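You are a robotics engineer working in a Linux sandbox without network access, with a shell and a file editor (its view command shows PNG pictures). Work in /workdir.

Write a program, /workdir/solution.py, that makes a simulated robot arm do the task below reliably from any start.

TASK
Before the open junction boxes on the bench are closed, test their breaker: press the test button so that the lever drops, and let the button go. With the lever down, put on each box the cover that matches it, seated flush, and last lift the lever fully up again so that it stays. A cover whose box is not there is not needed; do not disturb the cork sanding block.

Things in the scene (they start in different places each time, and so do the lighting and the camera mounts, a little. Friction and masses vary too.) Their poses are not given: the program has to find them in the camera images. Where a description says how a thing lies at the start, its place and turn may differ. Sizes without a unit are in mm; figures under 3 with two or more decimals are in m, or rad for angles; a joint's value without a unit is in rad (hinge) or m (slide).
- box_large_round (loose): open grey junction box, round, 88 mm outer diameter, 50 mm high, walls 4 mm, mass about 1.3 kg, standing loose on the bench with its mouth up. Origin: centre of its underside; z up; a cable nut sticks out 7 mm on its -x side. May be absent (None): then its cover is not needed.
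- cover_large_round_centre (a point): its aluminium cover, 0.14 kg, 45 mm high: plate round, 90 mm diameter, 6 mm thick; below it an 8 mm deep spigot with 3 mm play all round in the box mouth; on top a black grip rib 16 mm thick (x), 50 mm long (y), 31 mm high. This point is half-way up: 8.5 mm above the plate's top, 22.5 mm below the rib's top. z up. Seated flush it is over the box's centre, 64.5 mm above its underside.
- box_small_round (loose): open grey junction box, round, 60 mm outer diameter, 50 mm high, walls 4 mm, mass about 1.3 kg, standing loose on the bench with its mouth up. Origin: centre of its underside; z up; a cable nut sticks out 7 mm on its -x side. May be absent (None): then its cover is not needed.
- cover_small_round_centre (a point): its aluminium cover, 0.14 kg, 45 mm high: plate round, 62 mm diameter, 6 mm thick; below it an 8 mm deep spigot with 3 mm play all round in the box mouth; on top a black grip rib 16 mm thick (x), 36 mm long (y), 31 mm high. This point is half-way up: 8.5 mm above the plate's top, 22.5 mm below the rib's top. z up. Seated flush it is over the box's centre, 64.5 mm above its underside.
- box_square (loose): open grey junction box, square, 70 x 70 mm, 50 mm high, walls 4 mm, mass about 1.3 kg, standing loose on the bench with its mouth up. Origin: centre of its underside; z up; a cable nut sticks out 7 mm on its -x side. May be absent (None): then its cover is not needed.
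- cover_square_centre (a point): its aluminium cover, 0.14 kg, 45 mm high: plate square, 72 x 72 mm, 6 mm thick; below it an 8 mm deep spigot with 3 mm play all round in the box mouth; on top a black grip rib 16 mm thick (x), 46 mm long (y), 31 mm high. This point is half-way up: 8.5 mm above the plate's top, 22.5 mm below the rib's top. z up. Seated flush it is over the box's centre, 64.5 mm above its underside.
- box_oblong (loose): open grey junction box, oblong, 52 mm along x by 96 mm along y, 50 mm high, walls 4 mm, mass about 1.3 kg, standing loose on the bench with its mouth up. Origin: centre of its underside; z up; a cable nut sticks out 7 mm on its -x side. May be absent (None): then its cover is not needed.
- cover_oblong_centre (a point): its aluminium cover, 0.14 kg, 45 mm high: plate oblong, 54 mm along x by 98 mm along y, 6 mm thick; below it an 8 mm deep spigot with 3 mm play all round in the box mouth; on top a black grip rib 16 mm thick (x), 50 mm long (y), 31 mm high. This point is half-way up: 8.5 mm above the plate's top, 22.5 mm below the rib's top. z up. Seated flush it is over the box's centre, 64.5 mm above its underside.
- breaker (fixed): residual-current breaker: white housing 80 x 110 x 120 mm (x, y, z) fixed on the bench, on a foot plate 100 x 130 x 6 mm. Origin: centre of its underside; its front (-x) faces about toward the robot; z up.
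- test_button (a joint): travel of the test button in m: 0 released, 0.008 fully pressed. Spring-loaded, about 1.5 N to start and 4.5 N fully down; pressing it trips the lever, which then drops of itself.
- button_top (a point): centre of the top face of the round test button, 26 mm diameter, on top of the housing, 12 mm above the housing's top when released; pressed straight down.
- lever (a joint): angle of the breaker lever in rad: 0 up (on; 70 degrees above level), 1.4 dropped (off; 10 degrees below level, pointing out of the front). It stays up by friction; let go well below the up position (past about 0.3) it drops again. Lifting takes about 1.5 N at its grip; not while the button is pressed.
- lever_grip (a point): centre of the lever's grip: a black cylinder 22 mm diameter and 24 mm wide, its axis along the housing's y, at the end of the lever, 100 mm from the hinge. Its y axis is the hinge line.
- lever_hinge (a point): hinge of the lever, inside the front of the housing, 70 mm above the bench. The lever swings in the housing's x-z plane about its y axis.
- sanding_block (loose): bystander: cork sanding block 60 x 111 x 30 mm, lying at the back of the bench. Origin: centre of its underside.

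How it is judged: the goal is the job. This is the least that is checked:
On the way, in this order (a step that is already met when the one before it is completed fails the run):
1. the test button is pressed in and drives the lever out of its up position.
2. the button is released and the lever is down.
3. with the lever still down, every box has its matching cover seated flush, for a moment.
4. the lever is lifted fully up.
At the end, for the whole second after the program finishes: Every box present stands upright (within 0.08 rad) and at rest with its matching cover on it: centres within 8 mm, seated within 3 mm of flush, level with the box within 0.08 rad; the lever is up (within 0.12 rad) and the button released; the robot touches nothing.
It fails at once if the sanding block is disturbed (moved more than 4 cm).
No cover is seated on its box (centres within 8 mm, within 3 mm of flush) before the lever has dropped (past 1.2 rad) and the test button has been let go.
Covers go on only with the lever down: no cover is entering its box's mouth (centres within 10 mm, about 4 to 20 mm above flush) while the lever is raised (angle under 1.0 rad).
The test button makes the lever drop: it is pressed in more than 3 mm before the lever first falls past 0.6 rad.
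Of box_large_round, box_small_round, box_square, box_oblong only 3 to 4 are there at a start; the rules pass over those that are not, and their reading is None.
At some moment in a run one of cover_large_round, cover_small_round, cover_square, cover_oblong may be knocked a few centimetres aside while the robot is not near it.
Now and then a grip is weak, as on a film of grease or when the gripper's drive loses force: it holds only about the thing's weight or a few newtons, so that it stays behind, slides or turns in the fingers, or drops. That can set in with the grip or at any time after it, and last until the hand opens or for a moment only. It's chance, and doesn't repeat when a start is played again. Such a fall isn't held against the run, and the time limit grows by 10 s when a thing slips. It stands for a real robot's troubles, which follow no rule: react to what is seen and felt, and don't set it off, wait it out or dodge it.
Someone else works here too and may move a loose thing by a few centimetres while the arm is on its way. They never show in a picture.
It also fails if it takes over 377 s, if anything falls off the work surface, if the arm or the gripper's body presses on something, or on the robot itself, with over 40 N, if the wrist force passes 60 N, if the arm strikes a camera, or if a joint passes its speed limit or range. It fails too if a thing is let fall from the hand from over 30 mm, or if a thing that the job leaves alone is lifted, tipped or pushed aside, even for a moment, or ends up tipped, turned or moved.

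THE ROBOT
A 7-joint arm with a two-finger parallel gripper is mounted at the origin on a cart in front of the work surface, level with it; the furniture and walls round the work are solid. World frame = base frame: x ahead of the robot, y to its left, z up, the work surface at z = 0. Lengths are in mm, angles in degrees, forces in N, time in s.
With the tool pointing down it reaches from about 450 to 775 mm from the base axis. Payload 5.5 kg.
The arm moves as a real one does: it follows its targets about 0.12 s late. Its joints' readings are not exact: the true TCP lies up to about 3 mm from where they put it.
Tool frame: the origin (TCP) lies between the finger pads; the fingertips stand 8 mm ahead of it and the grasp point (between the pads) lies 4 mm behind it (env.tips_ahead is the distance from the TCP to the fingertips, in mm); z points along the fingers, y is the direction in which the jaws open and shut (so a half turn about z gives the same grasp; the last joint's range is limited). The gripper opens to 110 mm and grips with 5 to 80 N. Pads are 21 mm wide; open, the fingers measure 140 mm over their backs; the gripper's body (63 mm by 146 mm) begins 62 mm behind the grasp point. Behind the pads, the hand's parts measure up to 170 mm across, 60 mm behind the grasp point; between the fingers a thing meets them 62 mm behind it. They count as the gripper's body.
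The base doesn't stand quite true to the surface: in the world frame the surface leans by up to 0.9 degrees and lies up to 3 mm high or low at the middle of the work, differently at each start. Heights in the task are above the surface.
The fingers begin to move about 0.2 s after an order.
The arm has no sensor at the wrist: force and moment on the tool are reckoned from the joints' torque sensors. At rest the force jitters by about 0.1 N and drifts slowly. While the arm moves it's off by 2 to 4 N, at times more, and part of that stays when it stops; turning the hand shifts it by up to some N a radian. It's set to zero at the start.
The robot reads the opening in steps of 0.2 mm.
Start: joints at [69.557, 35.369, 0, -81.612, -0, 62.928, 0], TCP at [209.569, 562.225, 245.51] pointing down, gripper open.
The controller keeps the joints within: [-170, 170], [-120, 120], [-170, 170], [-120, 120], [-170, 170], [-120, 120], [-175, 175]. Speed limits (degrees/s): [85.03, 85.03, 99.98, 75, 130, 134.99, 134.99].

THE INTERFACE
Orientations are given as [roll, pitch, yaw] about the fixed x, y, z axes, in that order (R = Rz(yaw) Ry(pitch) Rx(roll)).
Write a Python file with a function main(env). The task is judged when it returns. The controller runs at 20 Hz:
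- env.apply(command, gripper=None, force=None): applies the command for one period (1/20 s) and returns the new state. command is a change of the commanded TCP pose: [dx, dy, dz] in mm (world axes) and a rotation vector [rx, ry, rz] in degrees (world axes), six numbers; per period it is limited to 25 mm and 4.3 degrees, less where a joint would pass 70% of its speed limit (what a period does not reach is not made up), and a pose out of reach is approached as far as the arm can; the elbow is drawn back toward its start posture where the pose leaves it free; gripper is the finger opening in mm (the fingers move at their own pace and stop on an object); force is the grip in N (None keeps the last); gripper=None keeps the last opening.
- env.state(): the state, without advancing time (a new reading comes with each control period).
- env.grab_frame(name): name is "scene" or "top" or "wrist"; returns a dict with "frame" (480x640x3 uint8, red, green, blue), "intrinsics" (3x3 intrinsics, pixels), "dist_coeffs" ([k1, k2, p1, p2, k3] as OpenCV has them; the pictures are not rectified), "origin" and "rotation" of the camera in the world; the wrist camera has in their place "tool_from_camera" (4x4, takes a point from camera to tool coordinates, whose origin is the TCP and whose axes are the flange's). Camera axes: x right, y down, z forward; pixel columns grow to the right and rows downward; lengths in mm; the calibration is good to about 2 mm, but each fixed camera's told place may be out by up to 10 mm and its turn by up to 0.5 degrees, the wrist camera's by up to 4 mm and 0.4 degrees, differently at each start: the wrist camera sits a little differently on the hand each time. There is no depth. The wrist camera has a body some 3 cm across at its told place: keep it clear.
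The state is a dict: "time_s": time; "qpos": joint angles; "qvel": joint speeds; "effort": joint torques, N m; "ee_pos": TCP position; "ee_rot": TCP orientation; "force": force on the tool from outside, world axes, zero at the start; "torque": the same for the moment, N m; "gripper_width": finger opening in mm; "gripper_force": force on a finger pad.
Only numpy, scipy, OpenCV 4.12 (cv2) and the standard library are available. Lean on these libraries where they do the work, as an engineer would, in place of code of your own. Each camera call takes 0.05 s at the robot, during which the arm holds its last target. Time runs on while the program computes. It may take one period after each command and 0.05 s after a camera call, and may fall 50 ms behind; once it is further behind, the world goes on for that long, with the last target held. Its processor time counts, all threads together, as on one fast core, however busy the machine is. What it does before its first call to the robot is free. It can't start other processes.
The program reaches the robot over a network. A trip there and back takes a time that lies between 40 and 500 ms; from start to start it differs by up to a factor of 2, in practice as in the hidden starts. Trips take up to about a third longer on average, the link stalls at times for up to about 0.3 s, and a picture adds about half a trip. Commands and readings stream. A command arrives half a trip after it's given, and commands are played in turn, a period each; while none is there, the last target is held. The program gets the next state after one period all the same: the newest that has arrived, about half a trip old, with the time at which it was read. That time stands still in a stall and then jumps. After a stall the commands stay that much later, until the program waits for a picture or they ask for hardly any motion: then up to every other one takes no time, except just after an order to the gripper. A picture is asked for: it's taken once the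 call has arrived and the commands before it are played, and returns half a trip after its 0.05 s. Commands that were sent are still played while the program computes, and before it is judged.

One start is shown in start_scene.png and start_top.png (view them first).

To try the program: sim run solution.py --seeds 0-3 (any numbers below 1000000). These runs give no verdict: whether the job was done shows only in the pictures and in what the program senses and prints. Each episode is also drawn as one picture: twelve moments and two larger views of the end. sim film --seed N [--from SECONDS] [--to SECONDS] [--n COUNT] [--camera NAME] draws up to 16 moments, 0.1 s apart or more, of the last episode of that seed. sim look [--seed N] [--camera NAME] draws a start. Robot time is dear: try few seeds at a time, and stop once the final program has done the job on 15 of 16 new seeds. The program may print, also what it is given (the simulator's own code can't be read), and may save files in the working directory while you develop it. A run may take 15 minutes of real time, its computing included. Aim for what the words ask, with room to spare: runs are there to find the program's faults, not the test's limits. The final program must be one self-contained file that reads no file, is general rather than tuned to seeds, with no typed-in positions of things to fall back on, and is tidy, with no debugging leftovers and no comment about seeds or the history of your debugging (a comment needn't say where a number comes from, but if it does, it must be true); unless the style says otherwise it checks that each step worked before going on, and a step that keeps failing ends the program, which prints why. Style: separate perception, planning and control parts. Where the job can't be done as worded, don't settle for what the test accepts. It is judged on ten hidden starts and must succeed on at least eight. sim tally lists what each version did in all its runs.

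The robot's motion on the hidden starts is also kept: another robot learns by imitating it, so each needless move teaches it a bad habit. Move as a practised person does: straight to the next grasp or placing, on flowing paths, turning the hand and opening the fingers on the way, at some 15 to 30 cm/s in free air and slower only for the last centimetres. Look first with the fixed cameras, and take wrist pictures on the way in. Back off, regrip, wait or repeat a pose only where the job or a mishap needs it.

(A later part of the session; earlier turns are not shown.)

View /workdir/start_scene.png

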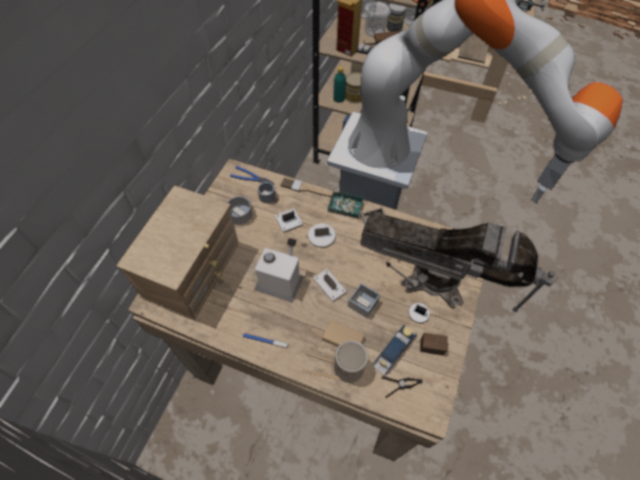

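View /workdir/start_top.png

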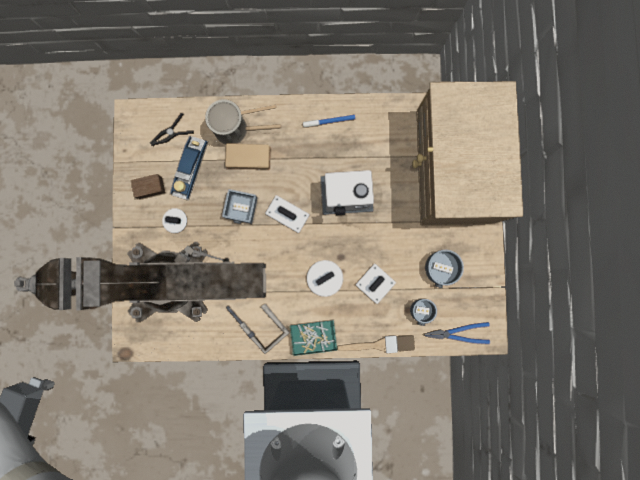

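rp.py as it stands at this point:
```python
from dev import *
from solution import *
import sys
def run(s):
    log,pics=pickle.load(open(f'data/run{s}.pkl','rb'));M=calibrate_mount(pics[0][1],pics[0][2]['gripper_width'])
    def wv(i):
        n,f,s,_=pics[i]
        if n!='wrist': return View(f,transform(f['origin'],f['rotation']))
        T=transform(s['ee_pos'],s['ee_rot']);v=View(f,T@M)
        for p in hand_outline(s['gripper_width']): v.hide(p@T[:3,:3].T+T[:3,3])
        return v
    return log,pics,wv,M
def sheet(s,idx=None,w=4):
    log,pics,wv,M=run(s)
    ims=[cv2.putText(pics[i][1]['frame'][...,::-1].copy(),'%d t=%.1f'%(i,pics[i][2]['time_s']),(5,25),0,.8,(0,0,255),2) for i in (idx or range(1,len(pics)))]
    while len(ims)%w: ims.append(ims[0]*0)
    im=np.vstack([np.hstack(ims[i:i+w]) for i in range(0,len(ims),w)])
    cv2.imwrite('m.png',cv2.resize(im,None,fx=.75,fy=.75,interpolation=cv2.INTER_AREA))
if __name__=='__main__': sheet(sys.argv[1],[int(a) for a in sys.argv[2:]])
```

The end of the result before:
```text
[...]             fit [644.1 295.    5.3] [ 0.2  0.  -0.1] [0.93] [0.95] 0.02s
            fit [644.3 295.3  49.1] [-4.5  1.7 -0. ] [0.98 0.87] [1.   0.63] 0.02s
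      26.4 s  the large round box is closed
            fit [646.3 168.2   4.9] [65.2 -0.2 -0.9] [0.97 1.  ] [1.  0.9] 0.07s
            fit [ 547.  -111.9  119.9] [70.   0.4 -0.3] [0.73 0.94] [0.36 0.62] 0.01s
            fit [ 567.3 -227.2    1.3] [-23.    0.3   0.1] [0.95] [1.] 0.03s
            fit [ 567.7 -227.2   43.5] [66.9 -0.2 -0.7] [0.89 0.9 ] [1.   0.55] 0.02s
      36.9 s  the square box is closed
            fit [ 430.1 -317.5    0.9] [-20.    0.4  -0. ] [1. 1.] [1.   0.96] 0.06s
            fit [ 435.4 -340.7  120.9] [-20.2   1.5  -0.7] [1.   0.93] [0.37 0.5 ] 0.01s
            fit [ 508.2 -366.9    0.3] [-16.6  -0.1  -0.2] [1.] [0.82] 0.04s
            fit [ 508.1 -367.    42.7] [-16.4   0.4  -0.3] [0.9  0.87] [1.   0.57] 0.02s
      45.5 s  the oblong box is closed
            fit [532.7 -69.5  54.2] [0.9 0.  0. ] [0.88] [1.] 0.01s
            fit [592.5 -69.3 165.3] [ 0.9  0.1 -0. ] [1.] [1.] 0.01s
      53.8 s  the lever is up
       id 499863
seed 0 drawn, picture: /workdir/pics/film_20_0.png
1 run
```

```bash
cd /workdir; python3 rp.py 0; cat > pl.py <<'E'
from rp import *
def plot(s):
    log,pics,wv,M=run(s);im=np.full((900,1900,3),255,'u1');T=np.array([r['time_s'] for c,k,r in log]);P=np.array([r['ee_pos'] for c,k,r in log]);F=np.array([r['force'] for c,k,r in log])
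    X=T/T[-1]*1880
    V=np.array([np.linalg.norm(c[:3])*20 for c,k,r in log])
    for y,base,sc,col in((P[:,2],300,1,(0,0,0)),(V,600,1,(200,0,0)),(F[:,2],800,4,(0,0,255)),(np.hypot(F[:,0],F[:,1]),800,4,(0,160,0)),(np.array([r['gripper_width'] for c,k,r in log]),890,1,(160,0,160))):
        cv2.polylines(im,[np.c_[X,base-y*sc].astype('i4')],False,col);cv2.line(im,(0,base),(1900,base),(200,200,200))
    for t in range(0,int(T[-1]),5): cv2.putText(im,str(t),(int(t/T[-1]*1880),320),0,.5,(0,0,0))
    cv2.imwrite('m2.png',im)
plot(sys.argv[1])
E
python3 pl.py 0
```

View /workdir/pics/film_20_0.png

View /workdir/m.png

View /workdir/m2.png

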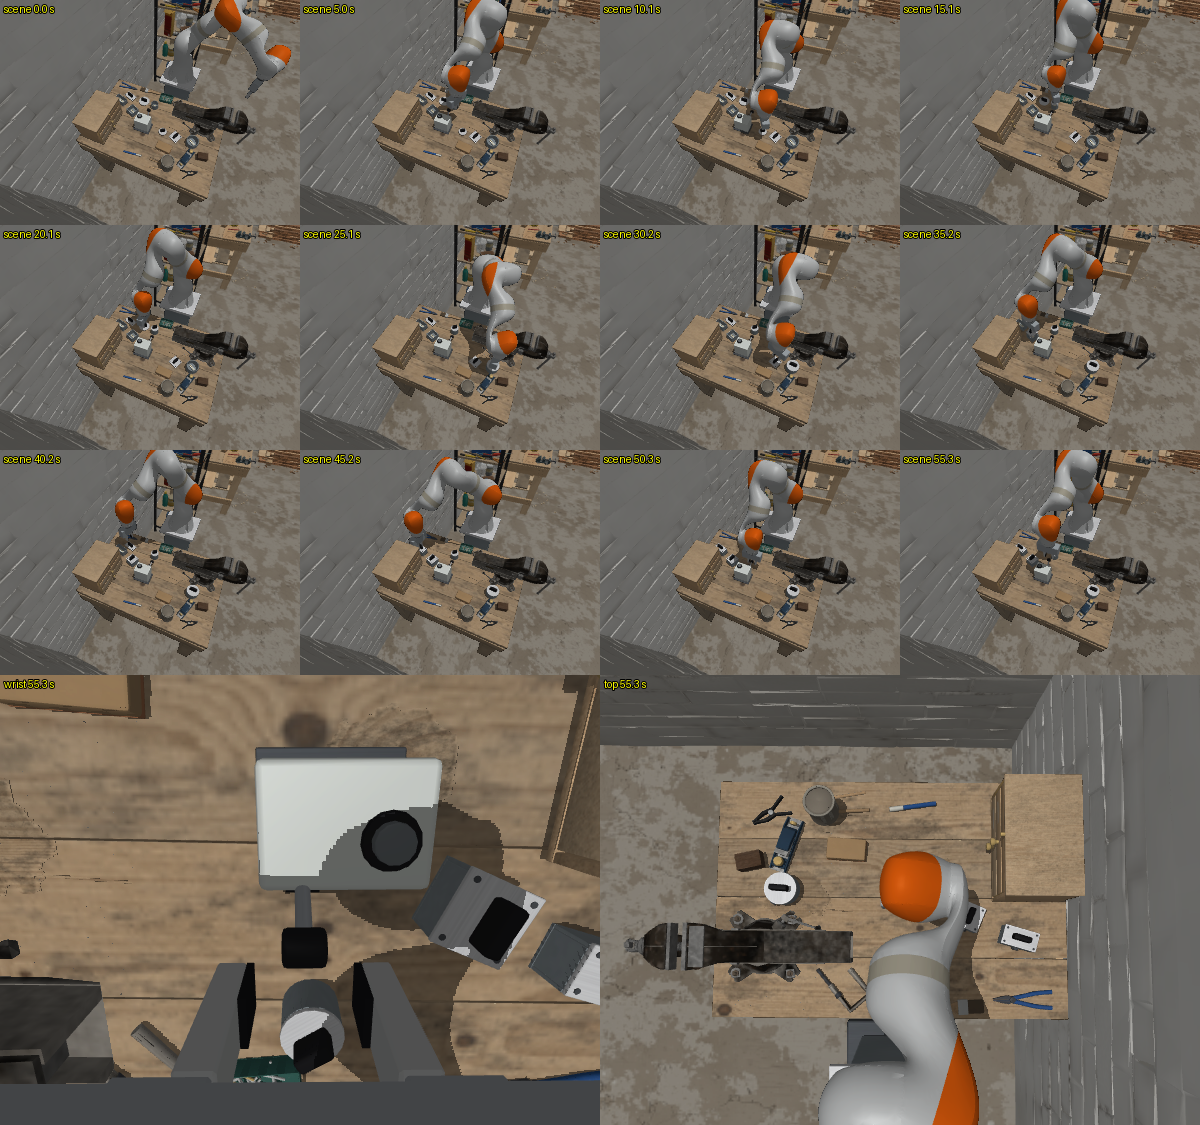

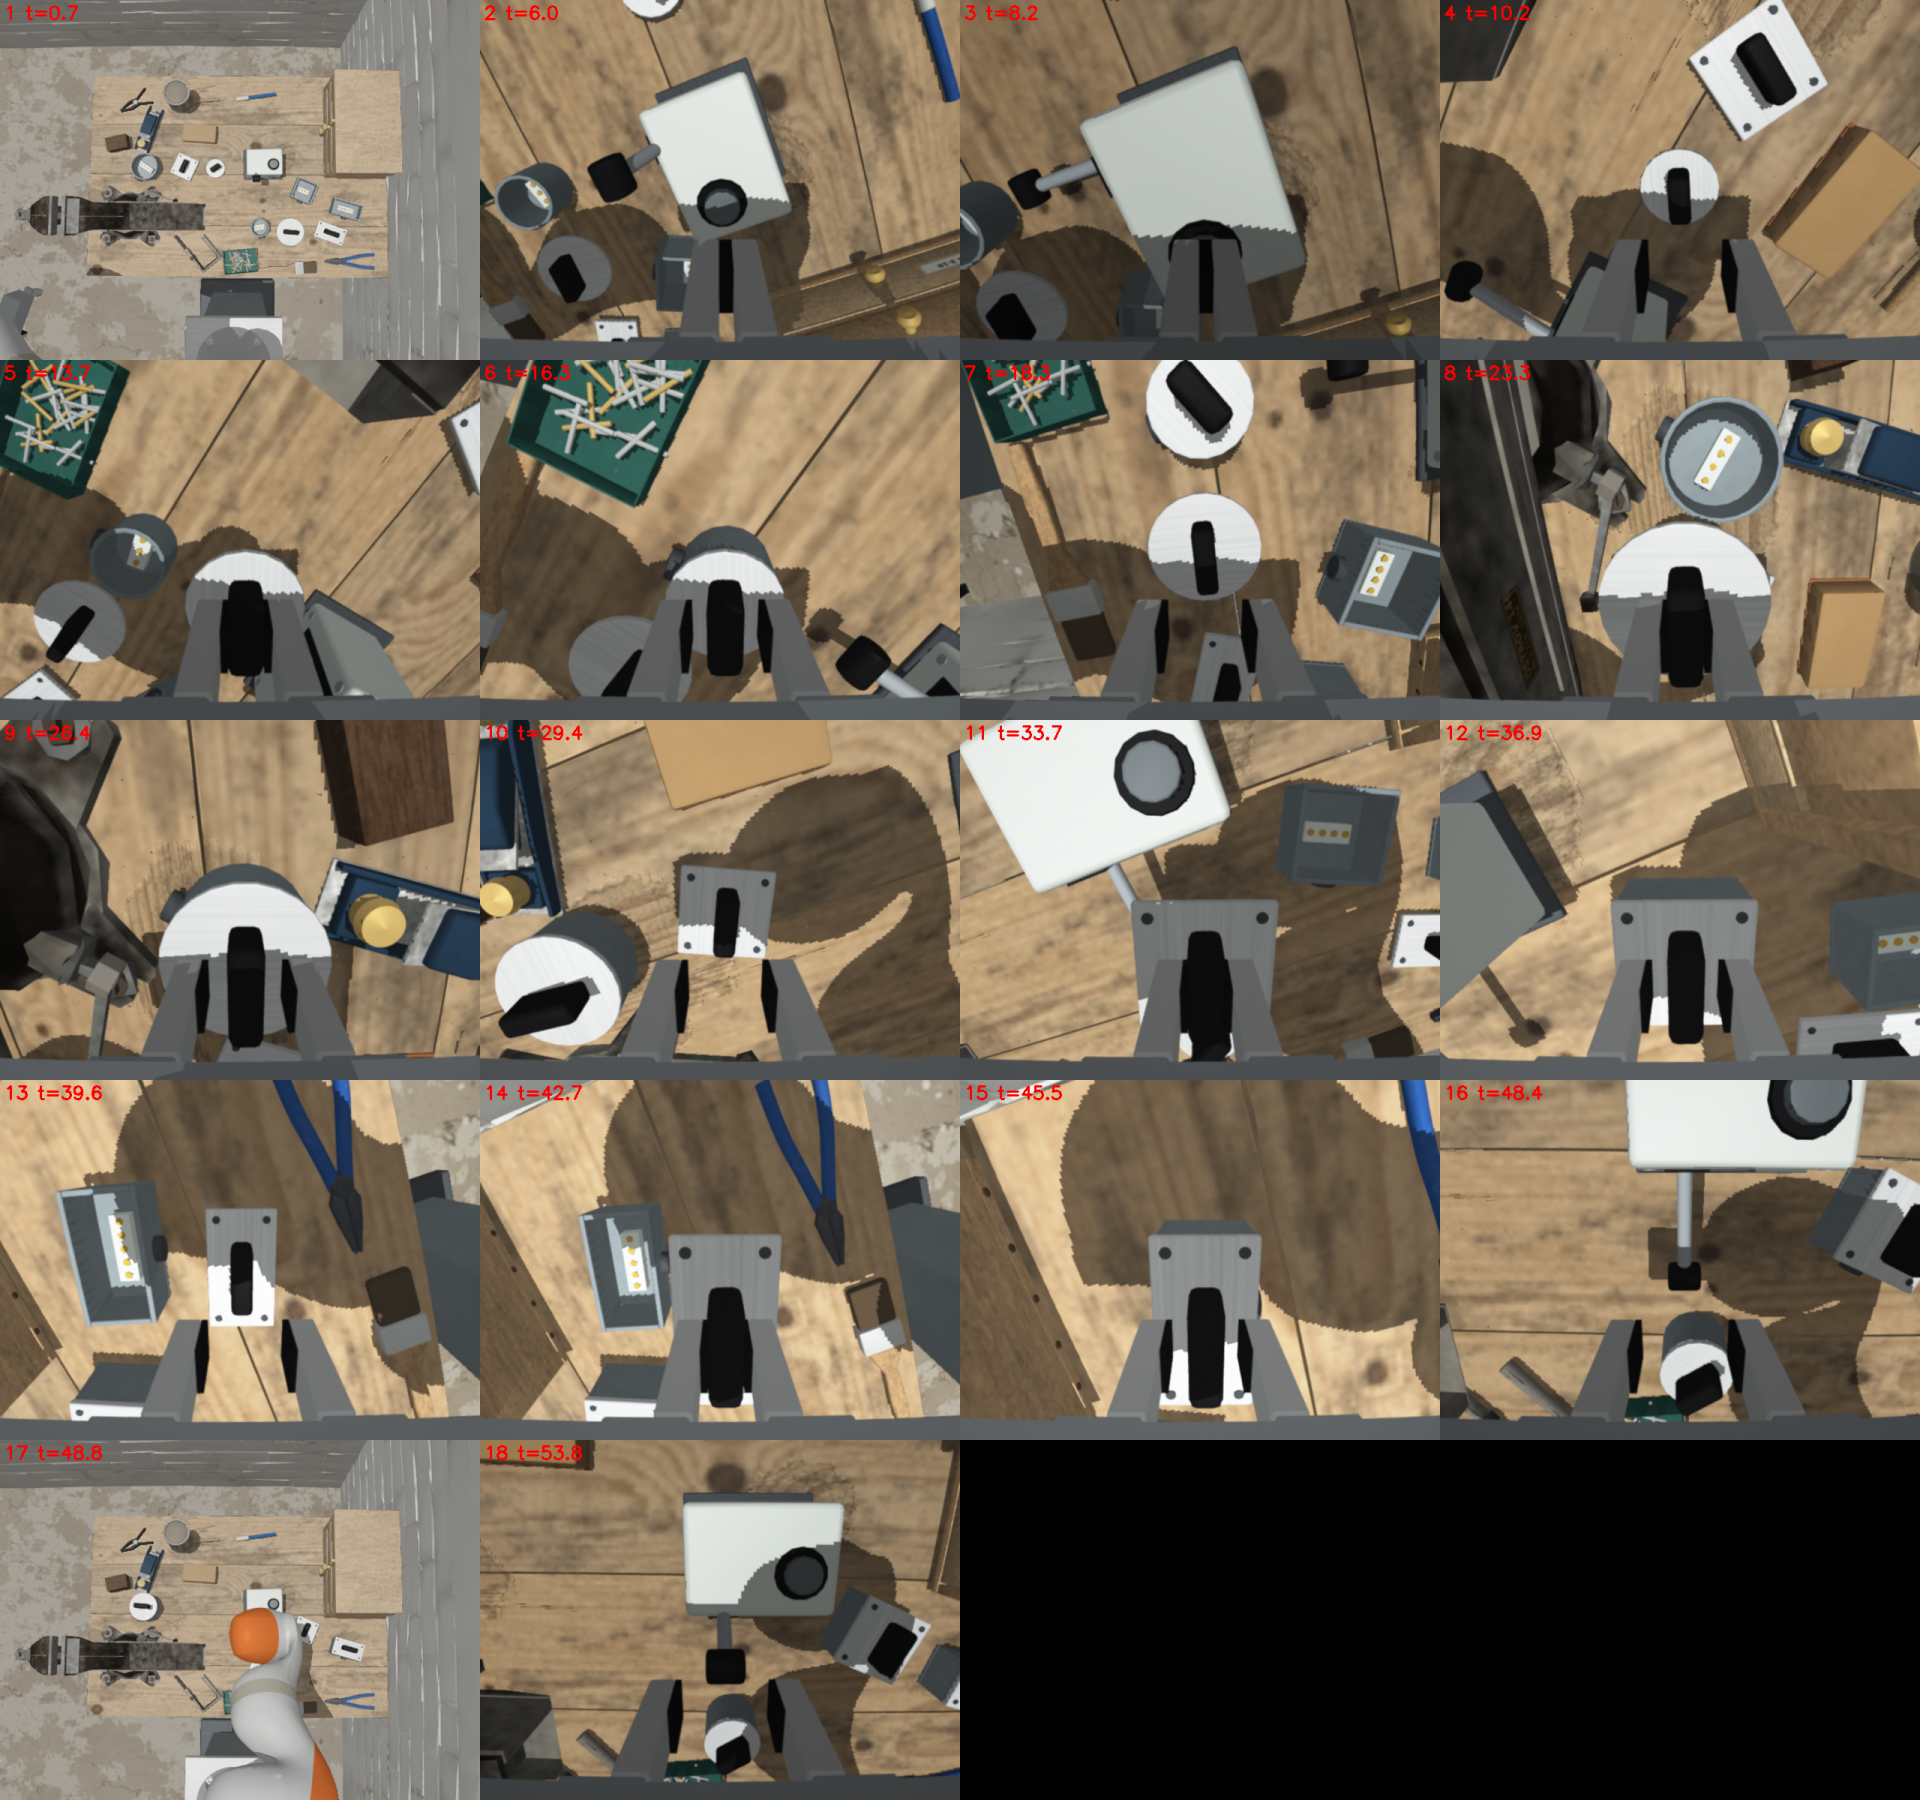

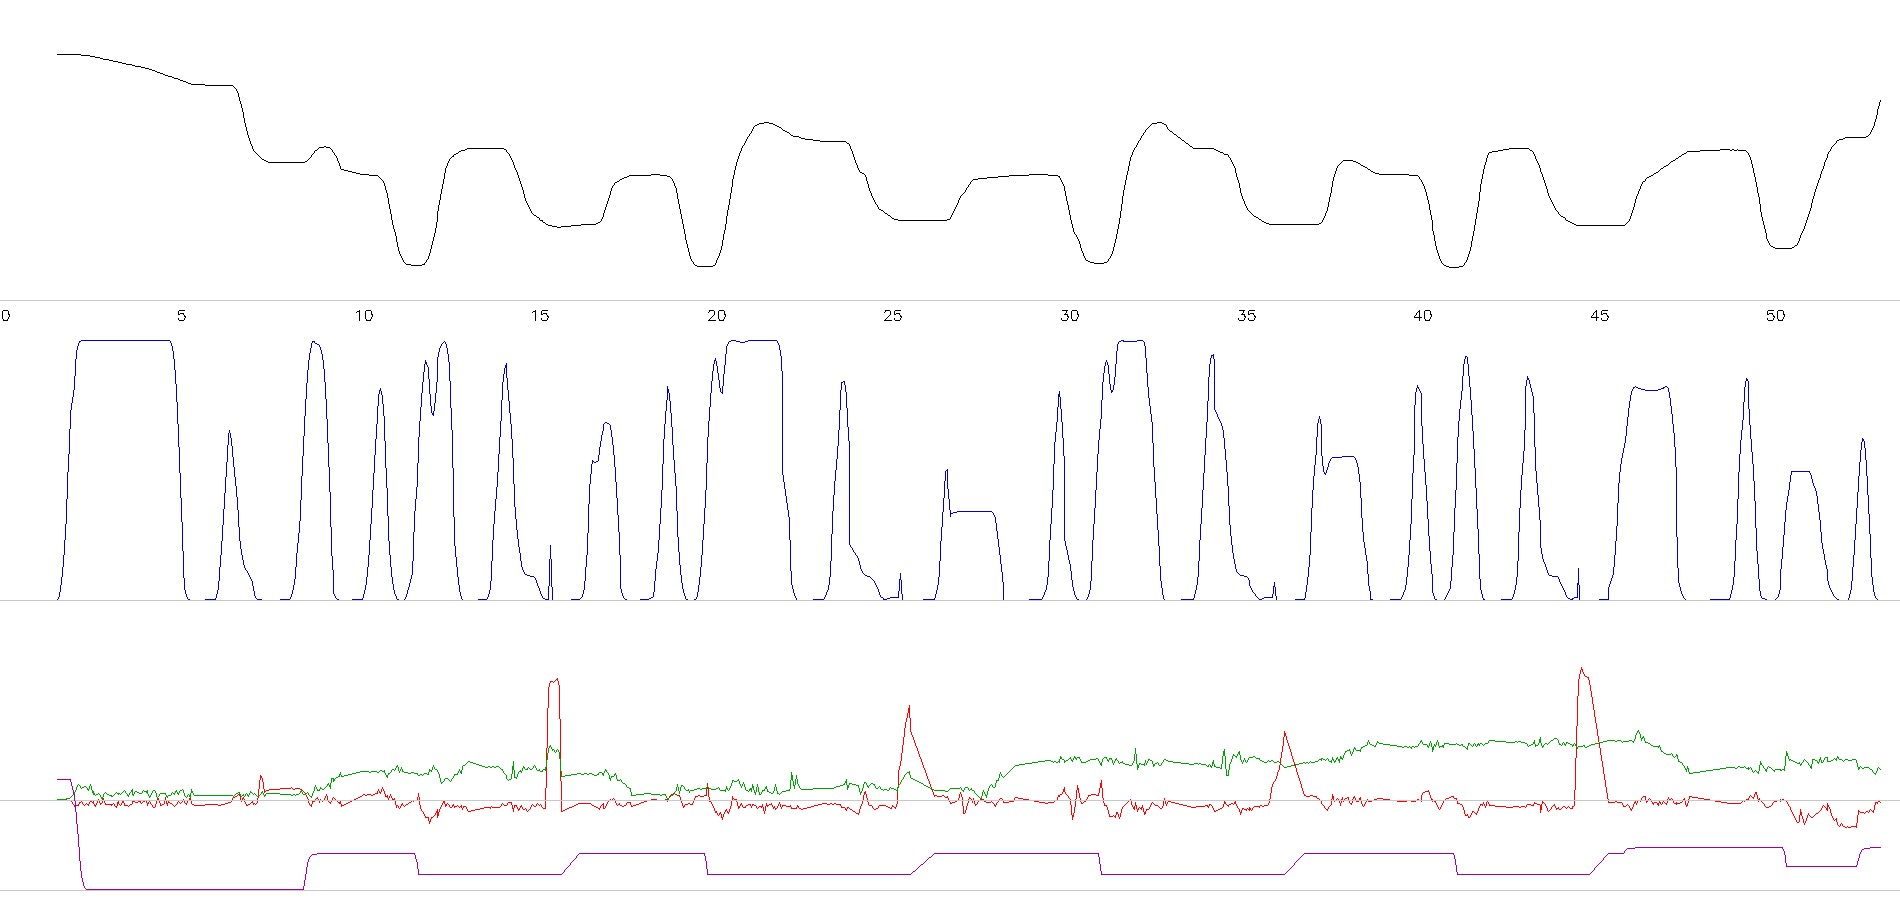

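```bash
cd /workdir; sim film --seed 0 --from 47.7 --to 48.5 --n 8 --camera top; sim film --seed 0 --from 6.7 --to 7.8 --n 12 --camera wrist; python3 - <<'E'
from rp import *
log,pics,wv,M=run(0)
for c,k,r in log:
    if 6.8<r['time_s']<7.7: print(round(r['time_s'],2),r['ee_pos'][2].round(1),r['force'][2].round(1))
E
```

```text
picture: /workdir/pics/part_0_0.png
picture: /workdir/pics/part_1_0.png
6.83 194.5 -0.3
6.88 186.9 0.6
6.93 178.9 -0.1
6.98 171.2 -1.5
7.04 163.3 -1.2
7.09 157.8 -0.9
7.14 153.3 -0.4
7.19 149.9 -1.0
7.22 148.5 -0.9
7.23 147.7 -1.2
7.28 145.5 -0.7
7.38 142.4 6.1
7.44 140.7 5.3
7.49 139.6 1.9
7.54 138.6 2.3
7.59 138.0 2.4
7.63 137.7 2.7
```

View /workdir/pics/part_0_0.png

View /workdir/pics/part_1_0.png

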